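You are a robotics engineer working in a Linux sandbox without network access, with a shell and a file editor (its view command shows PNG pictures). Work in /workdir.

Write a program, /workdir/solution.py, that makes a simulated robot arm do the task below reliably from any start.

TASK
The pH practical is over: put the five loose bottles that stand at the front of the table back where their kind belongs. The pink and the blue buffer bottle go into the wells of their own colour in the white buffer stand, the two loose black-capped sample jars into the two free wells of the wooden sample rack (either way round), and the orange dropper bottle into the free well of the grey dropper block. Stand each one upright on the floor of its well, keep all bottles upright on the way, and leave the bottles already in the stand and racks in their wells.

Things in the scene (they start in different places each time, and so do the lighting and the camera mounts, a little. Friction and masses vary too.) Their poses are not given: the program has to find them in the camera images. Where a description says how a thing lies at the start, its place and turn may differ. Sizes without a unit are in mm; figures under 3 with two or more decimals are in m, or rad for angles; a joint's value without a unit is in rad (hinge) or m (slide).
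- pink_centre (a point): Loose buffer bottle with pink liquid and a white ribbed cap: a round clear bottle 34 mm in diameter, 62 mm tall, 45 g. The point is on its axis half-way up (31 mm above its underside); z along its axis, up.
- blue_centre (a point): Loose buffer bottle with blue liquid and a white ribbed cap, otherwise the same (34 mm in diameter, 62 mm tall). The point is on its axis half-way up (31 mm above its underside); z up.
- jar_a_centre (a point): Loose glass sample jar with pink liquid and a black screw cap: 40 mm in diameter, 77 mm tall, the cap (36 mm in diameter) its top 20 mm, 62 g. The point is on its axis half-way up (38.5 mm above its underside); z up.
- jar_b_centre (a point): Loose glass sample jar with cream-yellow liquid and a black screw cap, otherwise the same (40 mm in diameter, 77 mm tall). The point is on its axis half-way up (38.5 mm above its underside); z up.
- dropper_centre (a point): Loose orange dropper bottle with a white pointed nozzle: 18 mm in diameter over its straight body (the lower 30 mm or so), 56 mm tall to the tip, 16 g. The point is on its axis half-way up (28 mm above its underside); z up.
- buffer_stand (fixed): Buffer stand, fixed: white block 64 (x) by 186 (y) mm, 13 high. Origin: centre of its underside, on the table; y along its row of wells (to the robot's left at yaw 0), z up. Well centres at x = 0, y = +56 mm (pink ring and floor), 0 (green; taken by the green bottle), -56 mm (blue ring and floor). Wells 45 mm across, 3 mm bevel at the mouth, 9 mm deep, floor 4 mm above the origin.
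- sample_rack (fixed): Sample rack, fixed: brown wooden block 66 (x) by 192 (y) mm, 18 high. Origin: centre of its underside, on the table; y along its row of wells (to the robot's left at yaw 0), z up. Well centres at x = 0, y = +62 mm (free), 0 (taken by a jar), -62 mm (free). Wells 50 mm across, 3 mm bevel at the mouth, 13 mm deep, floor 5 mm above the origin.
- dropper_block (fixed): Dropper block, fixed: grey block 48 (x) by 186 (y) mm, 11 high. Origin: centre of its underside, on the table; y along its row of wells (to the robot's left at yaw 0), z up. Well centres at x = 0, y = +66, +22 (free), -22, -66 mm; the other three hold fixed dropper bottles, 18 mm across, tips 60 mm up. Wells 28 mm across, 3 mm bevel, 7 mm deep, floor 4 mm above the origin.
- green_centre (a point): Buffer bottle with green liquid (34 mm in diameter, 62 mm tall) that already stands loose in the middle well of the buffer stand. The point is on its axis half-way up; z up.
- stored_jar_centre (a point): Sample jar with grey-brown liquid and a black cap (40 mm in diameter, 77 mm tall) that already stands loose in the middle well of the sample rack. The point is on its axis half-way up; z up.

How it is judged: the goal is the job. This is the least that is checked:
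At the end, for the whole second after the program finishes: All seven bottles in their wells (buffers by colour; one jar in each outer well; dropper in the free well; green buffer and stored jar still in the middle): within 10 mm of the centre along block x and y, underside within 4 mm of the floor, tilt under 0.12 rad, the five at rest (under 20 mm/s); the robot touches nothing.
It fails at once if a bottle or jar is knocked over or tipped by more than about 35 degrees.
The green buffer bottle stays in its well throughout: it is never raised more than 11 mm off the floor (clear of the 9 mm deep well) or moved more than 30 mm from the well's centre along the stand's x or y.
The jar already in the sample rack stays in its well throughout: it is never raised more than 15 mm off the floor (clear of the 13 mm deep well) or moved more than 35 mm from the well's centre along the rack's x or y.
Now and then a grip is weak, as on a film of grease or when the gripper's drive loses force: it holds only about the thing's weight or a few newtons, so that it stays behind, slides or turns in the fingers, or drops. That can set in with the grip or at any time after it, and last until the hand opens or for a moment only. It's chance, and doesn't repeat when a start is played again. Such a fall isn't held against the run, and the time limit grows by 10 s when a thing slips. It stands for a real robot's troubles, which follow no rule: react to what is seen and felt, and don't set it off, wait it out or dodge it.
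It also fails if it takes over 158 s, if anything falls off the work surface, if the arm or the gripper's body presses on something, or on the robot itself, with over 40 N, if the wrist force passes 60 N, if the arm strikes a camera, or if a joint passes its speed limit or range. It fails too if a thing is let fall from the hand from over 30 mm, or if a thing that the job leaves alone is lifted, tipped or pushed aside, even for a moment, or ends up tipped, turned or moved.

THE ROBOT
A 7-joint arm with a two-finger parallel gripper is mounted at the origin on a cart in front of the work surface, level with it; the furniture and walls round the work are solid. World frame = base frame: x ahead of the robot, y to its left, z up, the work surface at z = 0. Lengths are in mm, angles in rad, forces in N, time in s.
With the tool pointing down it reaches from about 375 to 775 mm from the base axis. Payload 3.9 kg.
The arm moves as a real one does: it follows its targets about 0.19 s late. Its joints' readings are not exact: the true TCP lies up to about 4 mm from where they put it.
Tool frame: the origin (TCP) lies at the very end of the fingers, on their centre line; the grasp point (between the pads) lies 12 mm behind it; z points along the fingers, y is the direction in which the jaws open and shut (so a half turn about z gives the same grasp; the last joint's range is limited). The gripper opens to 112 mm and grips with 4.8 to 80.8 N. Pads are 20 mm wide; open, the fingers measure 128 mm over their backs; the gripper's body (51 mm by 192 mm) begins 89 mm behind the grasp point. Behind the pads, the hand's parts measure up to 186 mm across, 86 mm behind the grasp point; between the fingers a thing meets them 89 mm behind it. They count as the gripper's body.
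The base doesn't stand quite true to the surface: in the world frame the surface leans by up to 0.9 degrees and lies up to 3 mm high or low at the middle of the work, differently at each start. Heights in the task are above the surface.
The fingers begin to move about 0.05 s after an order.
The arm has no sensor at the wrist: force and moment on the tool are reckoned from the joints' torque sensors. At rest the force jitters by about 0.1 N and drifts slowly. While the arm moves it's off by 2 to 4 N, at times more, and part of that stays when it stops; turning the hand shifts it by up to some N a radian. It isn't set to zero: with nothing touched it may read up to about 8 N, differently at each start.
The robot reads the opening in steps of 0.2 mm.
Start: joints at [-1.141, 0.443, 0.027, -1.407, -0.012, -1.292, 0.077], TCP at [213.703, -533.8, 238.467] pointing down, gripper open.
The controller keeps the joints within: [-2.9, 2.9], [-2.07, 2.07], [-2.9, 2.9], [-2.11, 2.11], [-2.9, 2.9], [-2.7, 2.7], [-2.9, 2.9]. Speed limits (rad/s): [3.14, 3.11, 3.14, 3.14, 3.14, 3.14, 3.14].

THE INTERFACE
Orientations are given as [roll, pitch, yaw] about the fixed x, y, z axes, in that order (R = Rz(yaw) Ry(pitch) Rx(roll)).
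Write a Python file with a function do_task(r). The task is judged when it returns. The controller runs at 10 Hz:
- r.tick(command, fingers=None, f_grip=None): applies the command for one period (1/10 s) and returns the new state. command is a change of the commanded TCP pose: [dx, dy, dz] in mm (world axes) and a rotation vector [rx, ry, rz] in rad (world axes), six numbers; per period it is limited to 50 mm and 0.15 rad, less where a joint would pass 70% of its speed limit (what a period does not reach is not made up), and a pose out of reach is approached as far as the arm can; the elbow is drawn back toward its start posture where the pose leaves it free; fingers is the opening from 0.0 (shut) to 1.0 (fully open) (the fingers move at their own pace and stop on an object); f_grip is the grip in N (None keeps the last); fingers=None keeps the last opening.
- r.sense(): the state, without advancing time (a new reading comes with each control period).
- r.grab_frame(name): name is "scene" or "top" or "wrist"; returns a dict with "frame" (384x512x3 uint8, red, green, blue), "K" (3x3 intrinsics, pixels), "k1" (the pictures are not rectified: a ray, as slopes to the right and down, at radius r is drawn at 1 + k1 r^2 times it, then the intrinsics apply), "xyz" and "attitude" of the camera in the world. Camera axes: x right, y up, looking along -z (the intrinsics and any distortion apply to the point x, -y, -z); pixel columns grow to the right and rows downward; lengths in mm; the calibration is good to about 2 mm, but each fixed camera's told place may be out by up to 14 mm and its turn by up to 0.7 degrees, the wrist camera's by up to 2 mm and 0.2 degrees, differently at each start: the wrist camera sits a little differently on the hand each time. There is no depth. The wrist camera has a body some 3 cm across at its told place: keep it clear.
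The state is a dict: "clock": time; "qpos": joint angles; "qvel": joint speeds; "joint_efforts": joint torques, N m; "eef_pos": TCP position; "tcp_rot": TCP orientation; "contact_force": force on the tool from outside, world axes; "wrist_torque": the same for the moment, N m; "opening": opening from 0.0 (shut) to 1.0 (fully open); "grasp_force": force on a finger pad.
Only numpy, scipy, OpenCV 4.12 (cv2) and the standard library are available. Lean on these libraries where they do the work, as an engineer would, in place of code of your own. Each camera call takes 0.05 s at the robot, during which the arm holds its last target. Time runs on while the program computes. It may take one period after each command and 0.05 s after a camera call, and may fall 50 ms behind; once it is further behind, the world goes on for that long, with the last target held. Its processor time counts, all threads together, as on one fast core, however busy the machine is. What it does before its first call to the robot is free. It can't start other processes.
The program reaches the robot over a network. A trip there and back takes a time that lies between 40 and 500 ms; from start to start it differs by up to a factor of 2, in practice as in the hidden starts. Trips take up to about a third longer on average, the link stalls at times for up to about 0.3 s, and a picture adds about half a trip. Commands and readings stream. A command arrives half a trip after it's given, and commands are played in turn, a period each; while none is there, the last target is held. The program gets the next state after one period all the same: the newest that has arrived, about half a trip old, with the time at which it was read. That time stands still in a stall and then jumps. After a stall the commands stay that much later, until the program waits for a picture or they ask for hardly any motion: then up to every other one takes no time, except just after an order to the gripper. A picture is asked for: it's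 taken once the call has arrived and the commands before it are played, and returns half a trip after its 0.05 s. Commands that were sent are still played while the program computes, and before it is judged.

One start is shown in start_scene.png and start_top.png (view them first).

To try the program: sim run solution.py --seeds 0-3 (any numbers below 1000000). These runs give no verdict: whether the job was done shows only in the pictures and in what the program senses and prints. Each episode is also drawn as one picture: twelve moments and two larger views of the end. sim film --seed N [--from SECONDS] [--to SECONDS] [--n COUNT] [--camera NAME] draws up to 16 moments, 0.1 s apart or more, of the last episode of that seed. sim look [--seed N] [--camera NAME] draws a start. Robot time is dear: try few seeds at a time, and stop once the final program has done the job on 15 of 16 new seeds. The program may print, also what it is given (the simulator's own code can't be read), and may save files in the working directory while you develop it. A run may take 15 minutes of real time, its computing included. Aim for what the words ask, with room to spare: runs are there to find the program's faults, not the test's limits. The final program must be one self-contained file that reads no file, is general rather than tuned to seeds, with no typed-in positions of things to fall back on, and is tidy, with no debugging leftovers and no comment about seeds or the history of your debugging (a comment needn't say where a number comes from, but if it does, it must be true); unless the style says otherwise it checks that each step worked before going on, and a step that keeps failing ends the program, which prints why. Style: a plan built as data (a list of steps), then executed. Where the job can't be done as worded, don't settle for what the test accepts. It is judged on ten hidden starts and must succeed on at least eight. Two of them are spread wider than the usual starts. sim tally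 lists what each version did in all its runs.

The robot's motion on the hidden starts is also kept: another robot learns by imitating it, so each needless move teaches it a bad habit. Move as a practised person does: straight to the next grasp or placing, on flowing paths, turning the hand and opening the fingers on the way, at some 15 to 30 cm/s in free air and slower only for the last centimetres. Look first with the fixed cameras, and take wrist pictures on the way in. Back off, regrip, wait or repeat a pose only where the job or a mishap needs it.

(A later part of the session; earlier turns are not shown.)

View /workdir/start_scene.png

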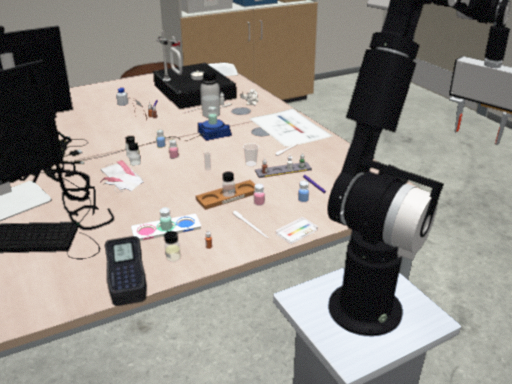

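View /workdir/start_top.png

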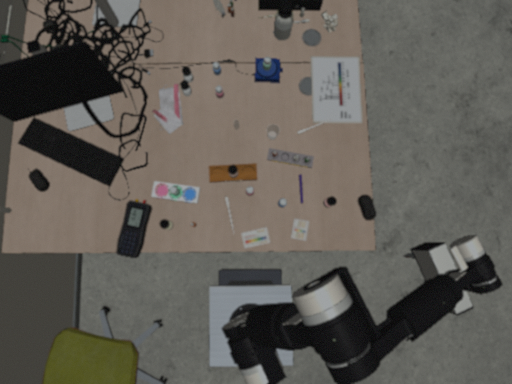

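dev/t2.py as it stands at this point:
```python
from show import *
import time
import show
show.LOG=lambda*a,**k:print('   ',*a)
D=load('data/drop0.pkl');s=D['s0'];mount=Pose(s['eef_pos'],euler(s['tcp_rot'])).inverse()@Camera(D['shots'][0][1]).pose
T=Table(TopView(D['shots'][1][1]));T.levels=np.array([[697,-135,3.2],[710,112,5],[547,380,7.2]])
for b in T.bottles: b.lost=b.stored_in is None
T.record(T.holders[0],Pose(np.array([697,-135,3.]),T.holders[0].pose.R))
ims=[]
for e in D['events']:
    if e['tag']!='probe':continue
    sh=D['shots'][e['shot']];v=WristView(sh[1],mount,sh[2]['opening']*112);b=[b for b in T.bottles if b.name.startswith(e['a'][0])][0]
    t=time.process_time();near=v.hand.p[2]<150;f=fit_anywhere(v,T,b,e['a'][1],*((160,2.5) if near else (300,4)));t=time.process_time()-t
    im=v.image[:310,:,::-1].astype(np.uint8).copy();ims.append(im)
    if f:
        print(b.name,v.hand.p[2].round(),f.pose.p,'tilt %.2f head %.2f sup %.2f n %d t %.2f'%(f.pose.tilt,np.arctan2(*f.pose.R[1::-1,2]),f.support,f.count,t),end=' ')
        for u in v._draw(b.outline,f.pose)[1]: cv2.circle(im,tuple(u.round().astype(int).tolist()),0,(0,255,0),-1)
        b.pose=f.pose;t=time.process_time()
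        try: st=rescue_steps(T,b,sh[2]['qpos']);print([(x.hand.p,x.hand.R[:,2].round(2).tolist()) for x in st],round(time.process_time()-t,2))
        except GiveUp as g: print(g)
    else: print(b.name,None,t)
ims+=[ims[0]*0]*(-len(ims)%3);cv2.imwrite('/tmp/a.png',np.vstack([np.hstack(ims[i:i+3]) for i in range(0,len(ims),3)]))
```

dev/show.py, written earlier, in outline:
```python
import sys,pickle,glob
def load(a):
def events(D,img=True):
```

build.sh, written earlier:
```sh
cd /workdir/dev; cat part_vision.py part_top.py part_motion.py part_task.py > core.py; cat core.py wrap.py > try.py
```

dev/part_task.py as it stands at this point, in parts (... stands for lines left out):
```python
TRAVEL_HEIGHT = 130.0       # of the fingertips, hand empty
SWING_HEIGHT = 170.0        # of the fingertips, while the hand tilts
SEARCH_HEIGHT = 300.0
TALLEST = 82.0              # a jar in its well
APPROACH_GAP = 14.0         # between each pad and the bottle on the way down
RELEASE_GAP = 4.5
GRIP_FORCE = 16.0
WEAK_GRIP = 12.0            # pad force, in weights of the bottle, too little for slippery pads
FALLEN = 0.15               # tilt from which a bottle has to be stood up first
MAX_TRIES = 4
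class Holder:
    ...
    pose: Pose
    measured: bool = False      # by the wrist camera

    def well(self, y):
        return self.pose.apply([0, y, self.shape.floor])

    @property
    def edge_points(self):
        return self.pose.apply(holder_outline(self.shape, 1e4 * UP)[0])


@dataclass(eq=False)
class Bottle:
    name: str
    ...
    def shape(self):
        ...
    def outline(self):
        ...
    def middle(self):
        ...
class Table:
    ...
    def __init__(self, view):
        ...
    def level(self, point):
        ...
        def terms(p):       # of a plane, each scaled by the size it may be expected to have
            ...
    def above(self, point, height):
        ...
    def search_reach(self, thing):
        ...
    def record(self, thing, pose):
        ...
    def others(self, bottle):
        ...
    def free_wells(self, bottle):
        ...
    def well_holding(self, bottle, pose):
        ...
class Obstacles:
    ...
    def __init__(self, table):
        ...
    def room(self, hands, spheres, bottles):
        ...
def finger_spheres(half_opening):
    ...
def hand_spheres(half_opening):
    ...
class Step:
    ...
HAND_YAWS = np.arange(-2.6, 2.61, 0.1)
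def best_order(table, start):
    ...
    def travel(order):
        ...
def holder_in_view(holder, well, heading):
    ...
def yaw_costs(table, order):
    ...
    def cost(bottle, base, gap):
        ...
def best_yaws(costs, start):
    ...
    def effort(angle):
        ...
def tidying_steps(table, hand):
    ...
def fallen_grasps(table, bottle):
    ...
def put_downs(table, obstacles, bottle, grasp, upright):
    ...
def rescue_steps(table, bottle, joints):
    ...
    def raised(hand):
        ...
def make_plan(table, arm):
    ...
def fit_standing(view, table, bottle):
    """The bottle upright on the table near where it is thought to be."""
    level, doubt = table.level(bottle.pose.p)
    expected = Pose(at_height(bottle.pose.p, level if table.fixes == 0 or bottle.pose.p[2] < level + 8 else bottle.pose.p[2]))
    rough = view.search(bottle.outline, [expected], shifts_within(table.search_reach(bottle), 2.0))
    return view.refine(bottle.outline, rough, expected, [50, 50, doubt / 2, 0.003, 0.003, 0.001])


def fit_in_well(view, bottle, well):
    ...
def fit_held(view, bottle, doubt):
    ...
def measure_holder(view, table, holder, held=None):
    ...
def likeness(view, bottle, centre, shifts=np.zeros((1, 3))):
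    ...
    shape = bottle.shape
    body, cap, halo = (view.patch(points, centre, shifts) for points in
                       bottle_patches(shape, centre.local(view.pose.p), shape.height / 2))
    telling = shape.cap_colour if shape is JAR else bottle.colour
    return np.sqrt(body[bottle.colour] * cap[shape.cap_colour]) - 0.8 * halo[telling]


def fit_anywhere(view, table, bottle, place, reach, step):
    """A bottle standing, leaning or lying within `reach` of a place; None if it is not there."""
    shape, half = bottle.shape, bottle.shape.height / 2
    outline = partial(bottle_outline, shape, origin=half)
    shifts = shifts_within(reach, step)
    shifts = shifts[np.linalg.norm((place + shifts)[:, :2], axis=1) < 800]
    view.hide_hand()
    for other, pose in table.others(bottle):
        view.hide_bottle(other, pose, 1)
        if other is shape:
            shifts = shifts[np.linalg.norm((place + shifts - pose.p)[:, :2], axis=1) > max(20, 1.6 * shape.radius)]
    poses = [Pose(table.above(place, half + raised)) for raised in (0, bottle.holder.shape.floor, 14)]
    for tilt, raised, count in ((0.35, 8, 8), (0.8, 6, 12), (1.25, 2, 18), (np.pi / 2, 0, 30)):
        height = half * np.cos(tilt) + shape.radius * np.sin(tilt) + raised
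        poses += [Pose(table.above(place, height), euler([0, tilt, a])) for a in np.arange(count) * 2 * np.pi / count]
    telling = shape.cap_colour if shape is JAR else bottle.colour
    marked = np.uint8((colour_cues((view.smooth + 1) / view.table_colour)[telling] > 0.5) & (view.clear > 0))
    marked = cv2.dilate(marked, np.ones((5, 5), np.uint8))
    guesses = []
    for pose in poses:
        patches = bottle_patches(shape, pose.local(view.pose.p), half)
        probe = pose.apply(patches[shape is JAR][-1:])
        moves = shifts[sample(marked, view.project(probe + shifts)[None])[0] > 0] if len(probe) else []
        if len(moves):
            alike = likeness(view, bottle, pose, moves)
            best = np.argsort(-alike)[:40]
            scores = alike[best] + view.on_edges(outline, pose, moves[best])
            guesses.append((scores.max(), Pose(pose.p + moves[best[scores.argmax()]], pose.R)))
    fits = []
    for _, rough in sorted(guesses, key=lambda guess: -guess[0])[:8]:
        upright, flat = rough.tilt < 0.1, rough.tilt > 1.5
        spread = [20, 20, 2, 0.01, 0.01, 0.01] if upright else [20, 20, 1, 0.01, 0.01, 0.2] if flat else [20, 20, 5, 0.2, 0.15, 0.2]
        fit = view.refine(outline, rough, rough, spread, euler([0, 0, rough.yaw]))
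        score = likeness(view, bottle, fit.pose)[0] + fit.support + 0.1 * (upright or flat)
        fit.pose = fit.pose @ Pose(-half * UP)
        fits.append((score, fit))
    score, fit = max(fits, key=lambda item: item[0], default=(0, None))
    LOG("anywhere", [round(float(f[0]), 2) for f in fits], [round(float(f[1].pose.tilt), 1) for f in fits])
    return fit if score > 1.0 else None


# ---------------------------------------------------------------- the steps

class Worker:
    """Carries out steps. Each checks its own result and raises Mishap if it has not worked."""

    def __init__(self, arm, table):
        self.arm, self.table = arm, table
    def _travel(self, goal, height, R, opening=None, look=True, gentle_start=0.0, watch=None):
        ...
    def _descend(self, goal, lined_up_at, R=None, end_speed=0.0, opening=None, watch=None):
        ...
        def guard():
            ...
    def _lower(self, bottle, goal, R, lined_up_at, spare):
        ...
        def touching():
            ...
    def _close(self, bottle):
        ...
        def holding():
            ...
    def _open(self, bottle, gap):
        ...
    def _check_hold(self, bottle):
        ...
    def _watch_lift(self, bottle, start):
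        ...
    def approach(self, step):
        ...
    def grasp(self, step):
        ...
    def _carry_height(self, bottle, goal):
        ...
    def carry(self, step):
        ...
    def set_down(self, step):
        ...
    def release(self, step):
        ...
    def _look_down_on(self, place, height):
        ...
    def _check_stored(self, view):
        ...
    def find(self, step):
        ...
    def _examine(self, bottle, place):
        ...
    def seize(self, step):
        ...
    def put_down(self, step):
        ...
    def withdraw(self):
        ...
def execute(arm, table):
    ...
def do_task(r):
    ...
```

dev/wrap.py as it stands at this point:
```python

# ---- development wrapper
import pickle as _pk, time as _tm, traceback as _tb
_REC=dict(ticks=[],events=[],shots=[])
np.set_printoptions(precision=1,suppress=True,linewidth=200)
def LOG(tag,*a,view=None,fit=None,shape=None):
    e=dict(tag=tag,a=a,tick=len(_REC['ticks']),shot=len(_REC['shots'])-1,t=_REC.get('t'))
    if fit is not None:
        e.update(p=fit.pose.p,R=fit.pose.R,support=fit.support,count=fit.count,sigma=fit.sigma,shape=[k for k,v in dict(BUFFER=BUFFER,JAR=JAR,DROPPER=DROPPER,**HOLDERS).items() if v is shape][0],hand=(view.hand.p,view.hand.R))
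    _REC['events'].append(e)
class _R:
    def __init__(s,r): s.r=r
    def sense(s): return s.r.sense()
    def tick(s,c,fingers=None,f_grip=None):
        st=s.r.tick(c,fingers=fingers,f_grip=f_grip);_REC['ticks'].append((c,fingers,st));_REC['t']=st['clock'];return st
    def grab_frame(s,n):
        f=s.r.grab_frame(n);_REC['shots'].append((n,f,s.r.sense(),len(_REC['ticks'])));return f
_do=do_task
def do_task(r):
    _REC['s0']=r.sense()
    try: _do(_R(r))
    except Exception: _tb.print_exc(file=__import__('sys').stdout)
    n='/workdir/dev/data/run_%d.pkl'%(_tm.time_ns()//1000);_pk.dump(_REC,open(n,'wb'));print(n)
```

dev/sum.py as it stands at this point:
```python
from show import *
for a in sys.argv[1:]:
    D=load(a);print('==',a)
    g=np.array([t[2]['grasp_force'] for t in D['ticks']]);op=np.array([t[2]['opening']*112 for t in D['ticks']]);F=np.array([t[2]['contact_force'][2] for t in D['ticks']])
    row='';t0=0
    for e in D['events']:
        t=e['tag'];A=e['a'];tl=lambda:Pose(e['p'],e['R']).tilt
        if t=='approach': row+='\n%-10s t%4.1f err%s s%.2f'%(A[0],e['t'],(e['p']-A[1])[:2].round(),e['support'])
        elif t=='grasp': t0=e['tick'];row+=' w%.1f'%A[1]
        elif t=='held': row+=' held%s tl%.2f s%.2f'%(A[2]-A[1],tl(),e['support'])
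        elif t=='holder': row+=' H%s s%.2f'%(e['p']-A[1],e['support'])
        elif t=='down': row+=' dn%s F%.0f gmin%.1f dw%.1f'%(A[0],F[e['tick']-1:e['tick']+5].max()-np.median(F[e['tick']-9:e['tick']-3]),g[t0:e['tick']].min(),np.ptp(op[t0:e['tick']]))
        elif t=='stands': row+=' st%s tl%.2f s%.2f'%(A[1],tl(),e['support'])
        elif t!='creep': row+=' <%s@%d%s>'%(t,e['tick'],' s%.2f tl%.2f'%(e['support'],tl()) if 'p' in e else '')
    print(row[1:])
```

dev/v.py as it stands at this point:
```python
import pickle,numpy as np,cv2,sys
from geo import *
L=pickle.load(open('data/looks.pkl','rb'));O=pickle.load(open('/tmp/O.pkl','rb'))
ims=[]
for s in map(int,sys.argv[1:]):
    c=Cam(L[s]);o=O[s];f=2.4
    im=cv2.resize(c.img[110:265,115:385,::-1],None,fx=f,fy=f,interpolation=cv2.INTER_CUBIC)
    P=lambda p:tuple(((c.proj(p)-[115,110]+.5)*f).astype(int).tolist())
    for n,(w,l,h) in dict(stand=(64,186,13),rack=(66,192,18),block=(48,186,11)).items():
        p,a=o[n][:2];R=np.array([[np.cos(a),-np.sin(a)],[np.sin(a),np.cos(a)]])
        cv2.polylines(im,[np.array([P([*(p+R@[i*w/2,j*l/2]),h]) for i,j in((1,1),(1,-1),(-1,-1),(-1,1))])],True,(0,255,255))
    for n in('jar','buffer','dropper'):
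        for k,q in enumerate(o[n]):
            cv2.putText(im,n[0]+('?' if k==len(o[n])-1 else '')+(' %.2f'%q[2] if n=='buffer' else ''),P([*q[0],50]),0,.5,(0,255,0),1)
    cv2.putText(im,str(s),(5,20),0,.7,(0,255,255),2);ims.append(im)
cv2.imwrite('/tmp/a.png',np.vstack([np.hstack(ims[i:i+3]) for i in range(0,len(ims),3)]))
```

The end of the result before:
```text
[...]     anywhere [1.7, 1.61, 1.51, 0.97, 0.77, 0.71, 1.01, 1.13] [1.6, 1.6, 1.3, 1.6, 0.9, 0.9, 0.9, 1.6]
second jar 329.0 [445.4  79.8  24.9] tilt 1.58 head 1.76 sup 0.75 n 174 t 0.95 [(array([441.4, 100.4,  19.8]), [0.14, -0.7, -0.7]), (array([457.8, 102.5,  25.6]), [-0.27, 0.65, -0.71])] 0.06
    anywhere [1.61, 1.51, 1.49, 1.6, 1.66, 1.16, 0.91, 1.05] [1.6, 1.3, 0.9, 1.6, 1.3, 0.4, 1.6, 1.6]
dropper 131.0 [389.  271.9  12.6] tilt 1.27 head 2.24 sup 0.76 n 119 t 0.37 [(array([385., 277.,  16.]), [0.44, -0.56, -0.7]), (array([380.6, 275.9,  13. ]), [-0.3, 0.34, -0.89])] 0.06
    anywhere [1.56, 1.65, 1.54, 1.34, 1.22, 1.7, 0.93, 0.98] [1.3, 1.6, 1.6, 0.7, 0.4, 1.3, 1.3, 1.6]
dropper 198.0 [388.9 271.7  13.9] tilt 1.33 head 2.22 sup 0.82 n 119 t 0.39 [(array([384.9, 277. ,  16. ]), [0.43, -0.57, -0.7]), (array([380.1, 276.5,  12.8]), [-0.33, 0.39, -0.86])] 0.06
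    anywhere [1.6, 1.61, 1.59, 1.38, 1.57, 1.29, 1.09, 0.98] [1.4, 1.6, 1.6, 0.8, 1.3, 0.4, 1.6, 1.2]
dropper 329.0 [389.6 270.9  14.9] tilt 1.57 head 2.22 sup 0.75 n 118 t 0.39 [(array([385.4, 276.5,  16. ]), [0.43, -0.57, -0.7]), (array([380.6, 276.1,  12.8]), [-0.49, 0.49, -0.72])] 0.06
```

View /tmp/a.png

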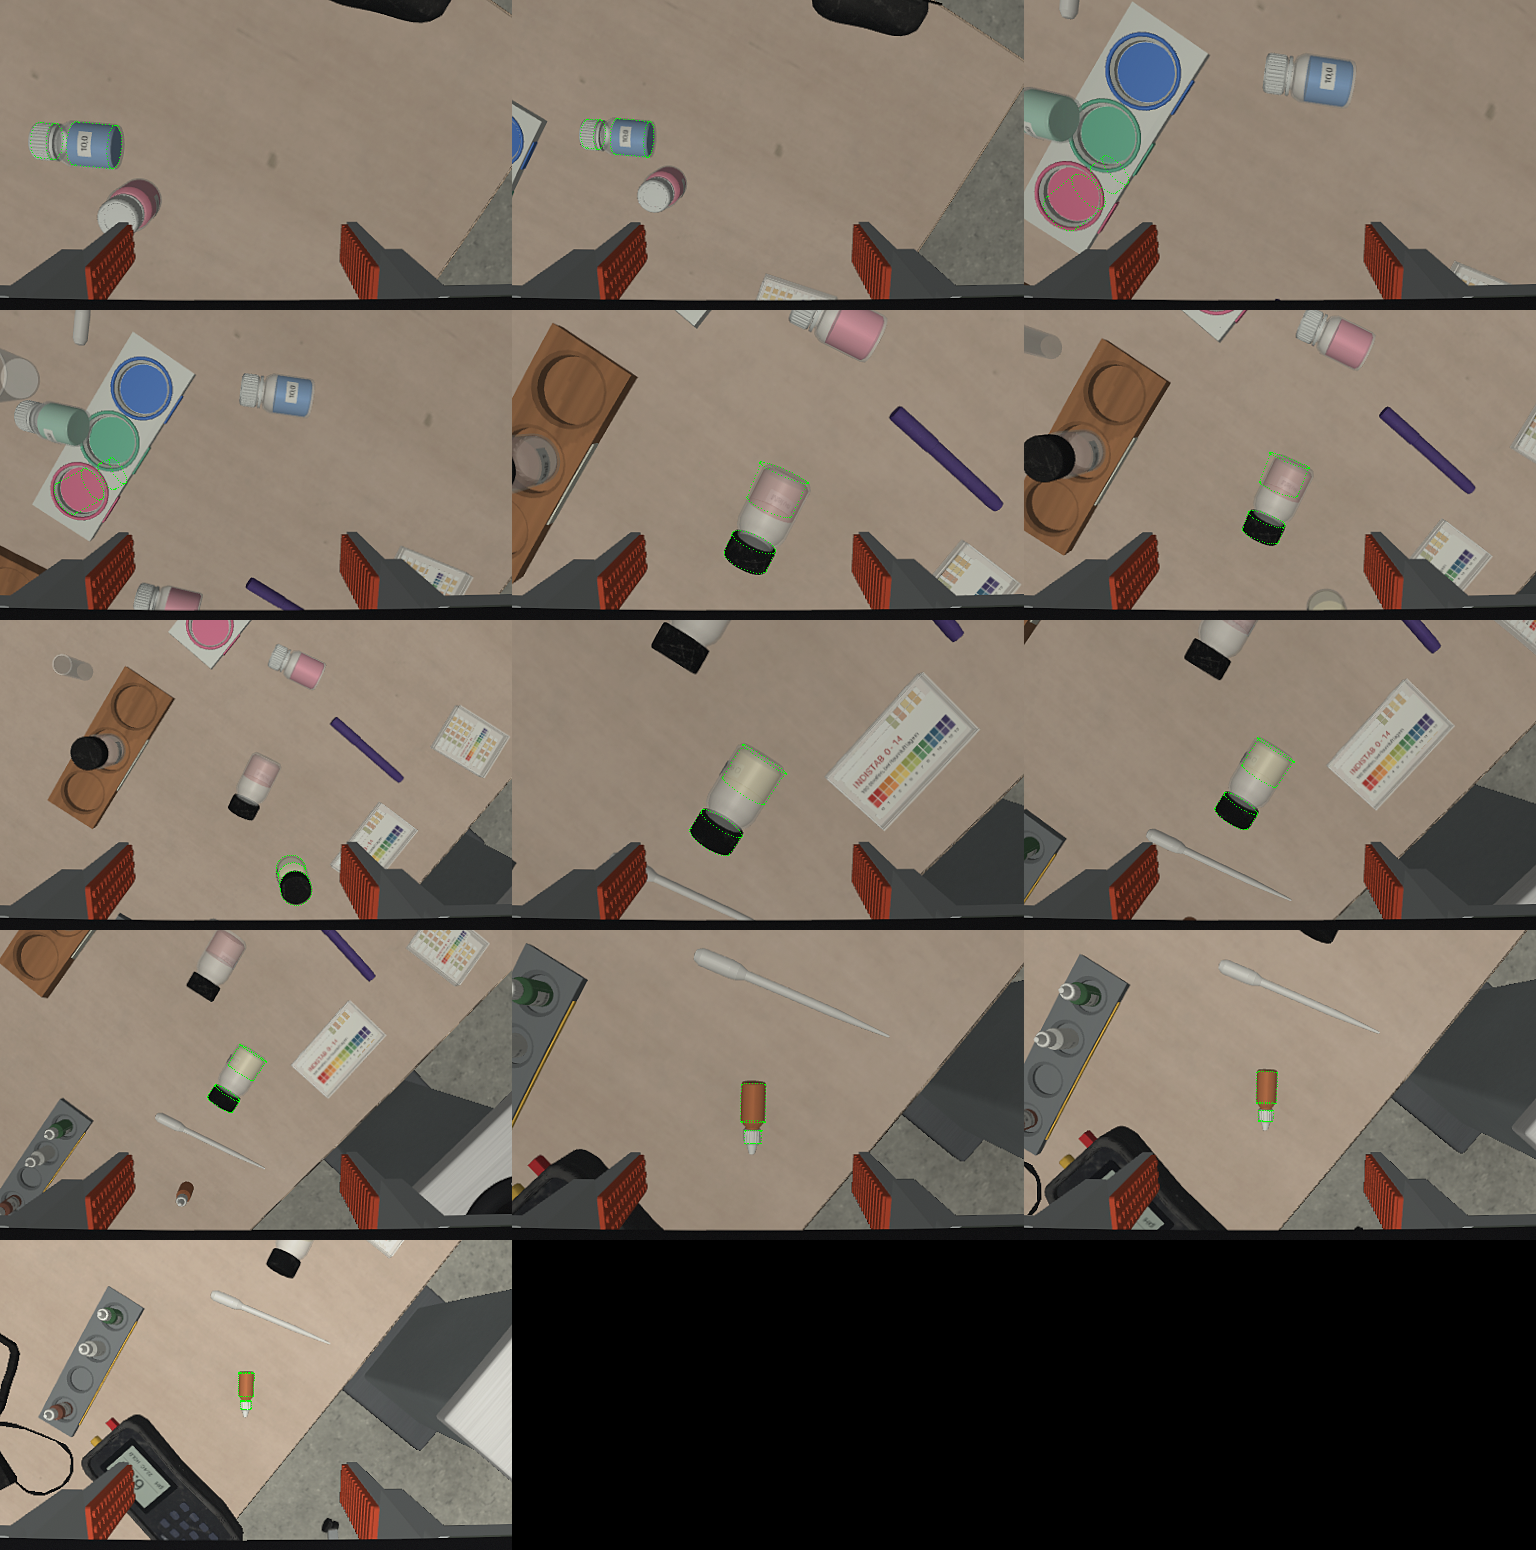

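```bash
cd /workdir/dev; python3 - <<'E'
s=open('part_task.py').read()
def rep(a,b):
    global s
    assert s.count(a)==1,a
    s=s.replace(a,b)
rep("level if table.fixes == 0 or bottle.pose.p[2] < level + 8 else bottle.pose.p[2]","bottle.pose.p[2] if bottle.measured else level")
a=s.index("def fit_anywhere");b=s.index("# ---------------------------------------------------------------- the steps")
s=s[:a]+'''def resting_poses(table, bottle, place):
    """(pose of its centre, whether it needs a holder) for the ways a bottle may have come to rest."""
    shape = bottle.shape
    for tilt, raised, headings in ((0, 0, 1), (np.pi / 2, 0, 30), (0, 4.5, 1), (0, 14, 1),
                                   (0.35, 8, 8), (0.8, 6, 12), (1.25, 2, 18), (np.pi / 2, 14, 24)):
        height = shape.height / 2 * np.cos(tilt) + shape.radius * np.sin(tilt) + raised
        for heading in np.arange(headings) * 2 * np.pi / headings:
            yield Pose(table.above(place, height), euler([0, tilt, heading])), raised > 0


def fit_anywhere(view, table, bottle, place, reach, step):
    """A bottle standing, leaning or lying within `reach` of a place; None if it is not there."""
    shape, half = bottle.shape, bottle.shape.height / 2
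    outline = partial(bottle_outline, shape, origin=half)
    shifts = shifts_within(reach, step)
    shifts = shifts[np.linalg.norm((place + shifts)[:, :2], axis=1) < 800]
    view.hide_hand()
    for other, pose in table.others(bottle):
        view.hide_bottle(other, pose, 1)
        if other is shape:
            shifts = shifts[np.linalg.norm((place + shifts - pose.p)[:, :2], axis=1) > max(20, 1.6 * shape.radius)]
    to_holder = np.min([holder.distance(place + shifts) for holder in table.holders], axis=0)
    telling = shape.cap_colour if shape is JAR else bottle.colour
    marked = np.uint8((colour_cues((view.smooth + 1) / view.table_colour)[telling] > 0.5) & (view.clear > 0))
    marked = cv2.dilate(marked, np.ones((5, 5), np.uint8))

    guesses = []
    for pose, propped in resting_poses(table, bottle, place):
        probe = pose.apply(bottle_patches(shape, pose.local(view.pose.p), half)[shape is JAR][-1:])
        moves = shifts[to_holder < half * np.sin(pose.tilt) + 5] if propped else shifts[to_holder > 3]
        if len(moves) and len(probe):
            moves = moves[sample(marked, view.project(probe + moves)[None])[0] > 0]
        if len(moves) and len(probe):
            alike = likeness(view, bottle, pose, moves)
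            best = np.argsort(-alike)[:40]
            scores = alike[best] + view.on_edges(outline, pose, moves[best])
            handicap = 0.2 * (propped and pose.tilt > 0)        # a holder's own rims look much alike
            guesses.append((scores.max() - handicap, handicap, Pose(pose.p + moves[best[scores.argmax()]], pose.R)))

    fits = []
    for _, handicap, rough in sorted(guesses, key=lambda guess: -guess[0])[:8]:
        spread = [20, 20, 5, 0.2, 0.15, 0.2] if handicap else [20, 20, 1.5, 0.01, 0.01, 0.2]
        fit = view.refine(outline, rough, rough, spread, euler([0, 0, rough.yaw]))
        score = likeness(view, bottle, fit.pose)[0] + fit.support - handicap
        fit.pose = fit.pose @ Pose(-half * UP)
        if fit.support > (0.6 if handicap else 0.4) and score > 0.9:
            fits.append((score, fit))
    LOG("anywhere", [round(float(f[0]), 2) for f in fits], [round(float(f[1].pose.tilt), 1) for f in fits])
    return max(fits, key=lambda item: item[0], default=(0, None))[1]


'''+s[b:]
rep('''    @property
    def edge_points''','''    def distance(self, points):
        """How far points are, sideways, from the block; negative over it."""
        return (np.abs(self.pose.local(points)[:, :2]) - [self.shape.width / 2, self.shape.length / 2]).max(1)

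    @property
    def edge_points''')
open('part_task.py','w').write(s)
s=open('show.py').read()
s=s.replace("SH=dict","LOG=lambda*a,**k:None\nSH=dict")
open('show.py','w').write(s)
s=open('wrap.py').read()
s=s.replace("    if fit is not None:","    if tag in('far','near') and fit is None: e['a']=a+('NONE',)\n    if fit is not None:")
open('wrap.py','w').write(s)
s=open('sum.py').read()
s=s.replace("(e['p']-A[1])[:2].round(),e['support'])","(e['p']-A[1])[:2].round(),e['support'])+' c%.1f'%A[2][0]").replace("elif t!='creep'","elif t not in('creep','anywhere')").replace("%-10s","%-6.6s")
open('sum.py','w').write(s)
E
sh build.sh; OMP_NUM_THREADS=1 python3 t2.py | grep -v anyw | cut -c1-110; cat > t3.py <<'E'
from show import *
import time
L=pickle.load(open('data/looks.pkl','rb'));O=pickle.load(open('/tmp/O.pkl','rb'))
class A: target=Pose(np.array([213.7,-533.8,238.5]),hand_down(-1.19))
tt=[];turns=[];rooms=[]
for s in sorted(L):
    t=time.process_time();T=Table(TopView(L[s]));P=make_plan(T,A);tt.append(time.process_time()-t);o=O[s]
    d=[np.linalg.norm(h.pose.p[:2]-o[h.name][0]) for h in T.holders]
    bs=sorted(o['buffer'][:2],key=lambda q:-q[2])
    d+=[min(np.linalg.norm(b.pose.p[:2]-q[0]) for q in o['jar'][:2]) for b in T.bottles[2:4]]+[np.linalg.norm(b.pose.p[:2]-q[0]) for b,q in zip(T.bottles[4:],bs+o['dropper'][:1])]
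    if max(d)>5: print(s,np.array(d))
    y=[p.yaw for p in P if p.yaw is not None];turns.append(np.abs(np.diff([-1.19]+y)).sum())
    if s<10: print(s,[p.bottle.name[:4] for p in P[::5]],np.array(y))
print(np.mean(tt),np.mean(turns),max(turns))
E
OMP_NUM_THREADS=1 python3 t3.py
```

```text
blue bottle 130.0 [ 563.5 -262.6   18.6] tilt 1.58 head 0.44 sup 0.84 n 146 t 0.25 [(array([ 575.3, -257.2,   
blue bottle 199.0 [ 563.2 -262.5   19.1] tilt 1.57 head 0.42 sup 0.86 n 146 t 0.36 [(array([ 575.1, -257.2,   
pink bottle None 0.41601047
pink bottle None 0.4148422789999999
first jar 132.0 [557.1  -0.5  26.4] tilt 1.58 head 1.84 sup 0.59 n 172 t 0.45 [(array([551.6,  19.7,  21.3]), 
first jar 198.0 [560.    0.8  24.7] tilt 1.57 head 1.88 sup 0.52 n 173 t 0.43 [(array([553.5,  20.7,  19.8]), 
first jar 330.0 [436.2  96.4   3.5] tilt 0.02 head -0.86 sup 0.85 n 106 t 0.47 [(array([436.4,  96.1,  22.5]),
second jar 132.0 [445.1  79.7  24.5] tilt 1.57 head 1.76 sup 0.74 n 172 t 0.35 [(array([441.2, 100.3,  19.8]),
second jar 198.0 [445.4  79.8  24.6] tilt 1.58 head 1.76 sup 0.76 n 172 t 0.53 [(array([441.4, 100.4,  19.6]),
second jar 329.0 [445.4  79.9  24.5] tilt 1.58 head 1.76 sup 0.75 n 174 t 0.64 [(array([441.4, 100.5,  19.5]),
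dropper 131.0 [389.3 271.3  15.1] tilt 1.57 head 2.22 sup 0.76 n 116 t 0.38 [(array([385.1, 276.8,  16. ]), [0
dropper 198.0 [389.2 271.4  14.6] tilt 1.57 head 2.22 sup 0.75 n 118 t 0.41 [(array([385., 277.,  16.]), [0.43
dropper 329.0 [389.6 270.9  15.1] tilt 1.57 head 2.22 sup 0.76 n 118 t 0.41 [(array([385.4, 276.4,  16. ]), [0
0 ['blue', 'pink', 'firs', 'seco', 'drop'] [-1.  -0.9 -0.9 -0.9 -0.9 -0.8 -0.8 -0.8 -0.8 -0.8]
1 ['blue', 'pink', 'seco', 'firs', 'drop'] [-1.3 -0.7 -0.6 -0.8 -0.8 -0.8 -0.8 -0.7 -0.8 -0.8]
2 ['seco', 'pink', 'drop', 'blue', 'firs'] [-1.1 -1.1 -1.1 -1.1 -1.  -0.9 -0.8 -0.7 -0.8 -0.9]
3 ['pink', 'blue', 'firs', 'seco', 'drop'] [-1.1 -1.1 -1.  -0.9 -0.9 -0.9 -0.9 -0.8 -0.8 -0.8]
4 ['firs', 'drop', 'seco', 'pink', 'blue'] [-1.  -0.8 -0.9 -1.  -1.  -1.  -1.  -1.  -1.  -0.9]
5 ['pink', 'seco', 'firs', 'drop', 'blue'] [-1.  -0.8 -0.1  0.6  0.6  0.6  0.7  0.8  0.9  1. ]
6 ['pink', 'blue', 'firs', 'seco', 'drop'] [-1.1 -1.1 -1.  -0.9 -0.9 -0.9 -0.9 -0.9 -0.9 -0.9]
7 ['seco', 'firs', 'drop', 'blue', 'pink'] [-1.  -0.9 -0.9 -0.9 -0.1  0.8  0.8  0.9  0.9  0.9]
8 ['pink', 'blue', 'firs', 'seco', 'drop'] [-1.1 -1.1 -1.1 -1.  -1.  -1.  -0.9 -0.8 -1.  -1.1]
9 ['blue', 'seco', 'pink', 'drop', 'firs'] [-1.  -0.8 -0.9 -1.  -1.1 -1.1 -1.1 -1.1 -1.1 -1.1]
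0.3253523690916668 0.9048333333333353 2.5900000000000034
```

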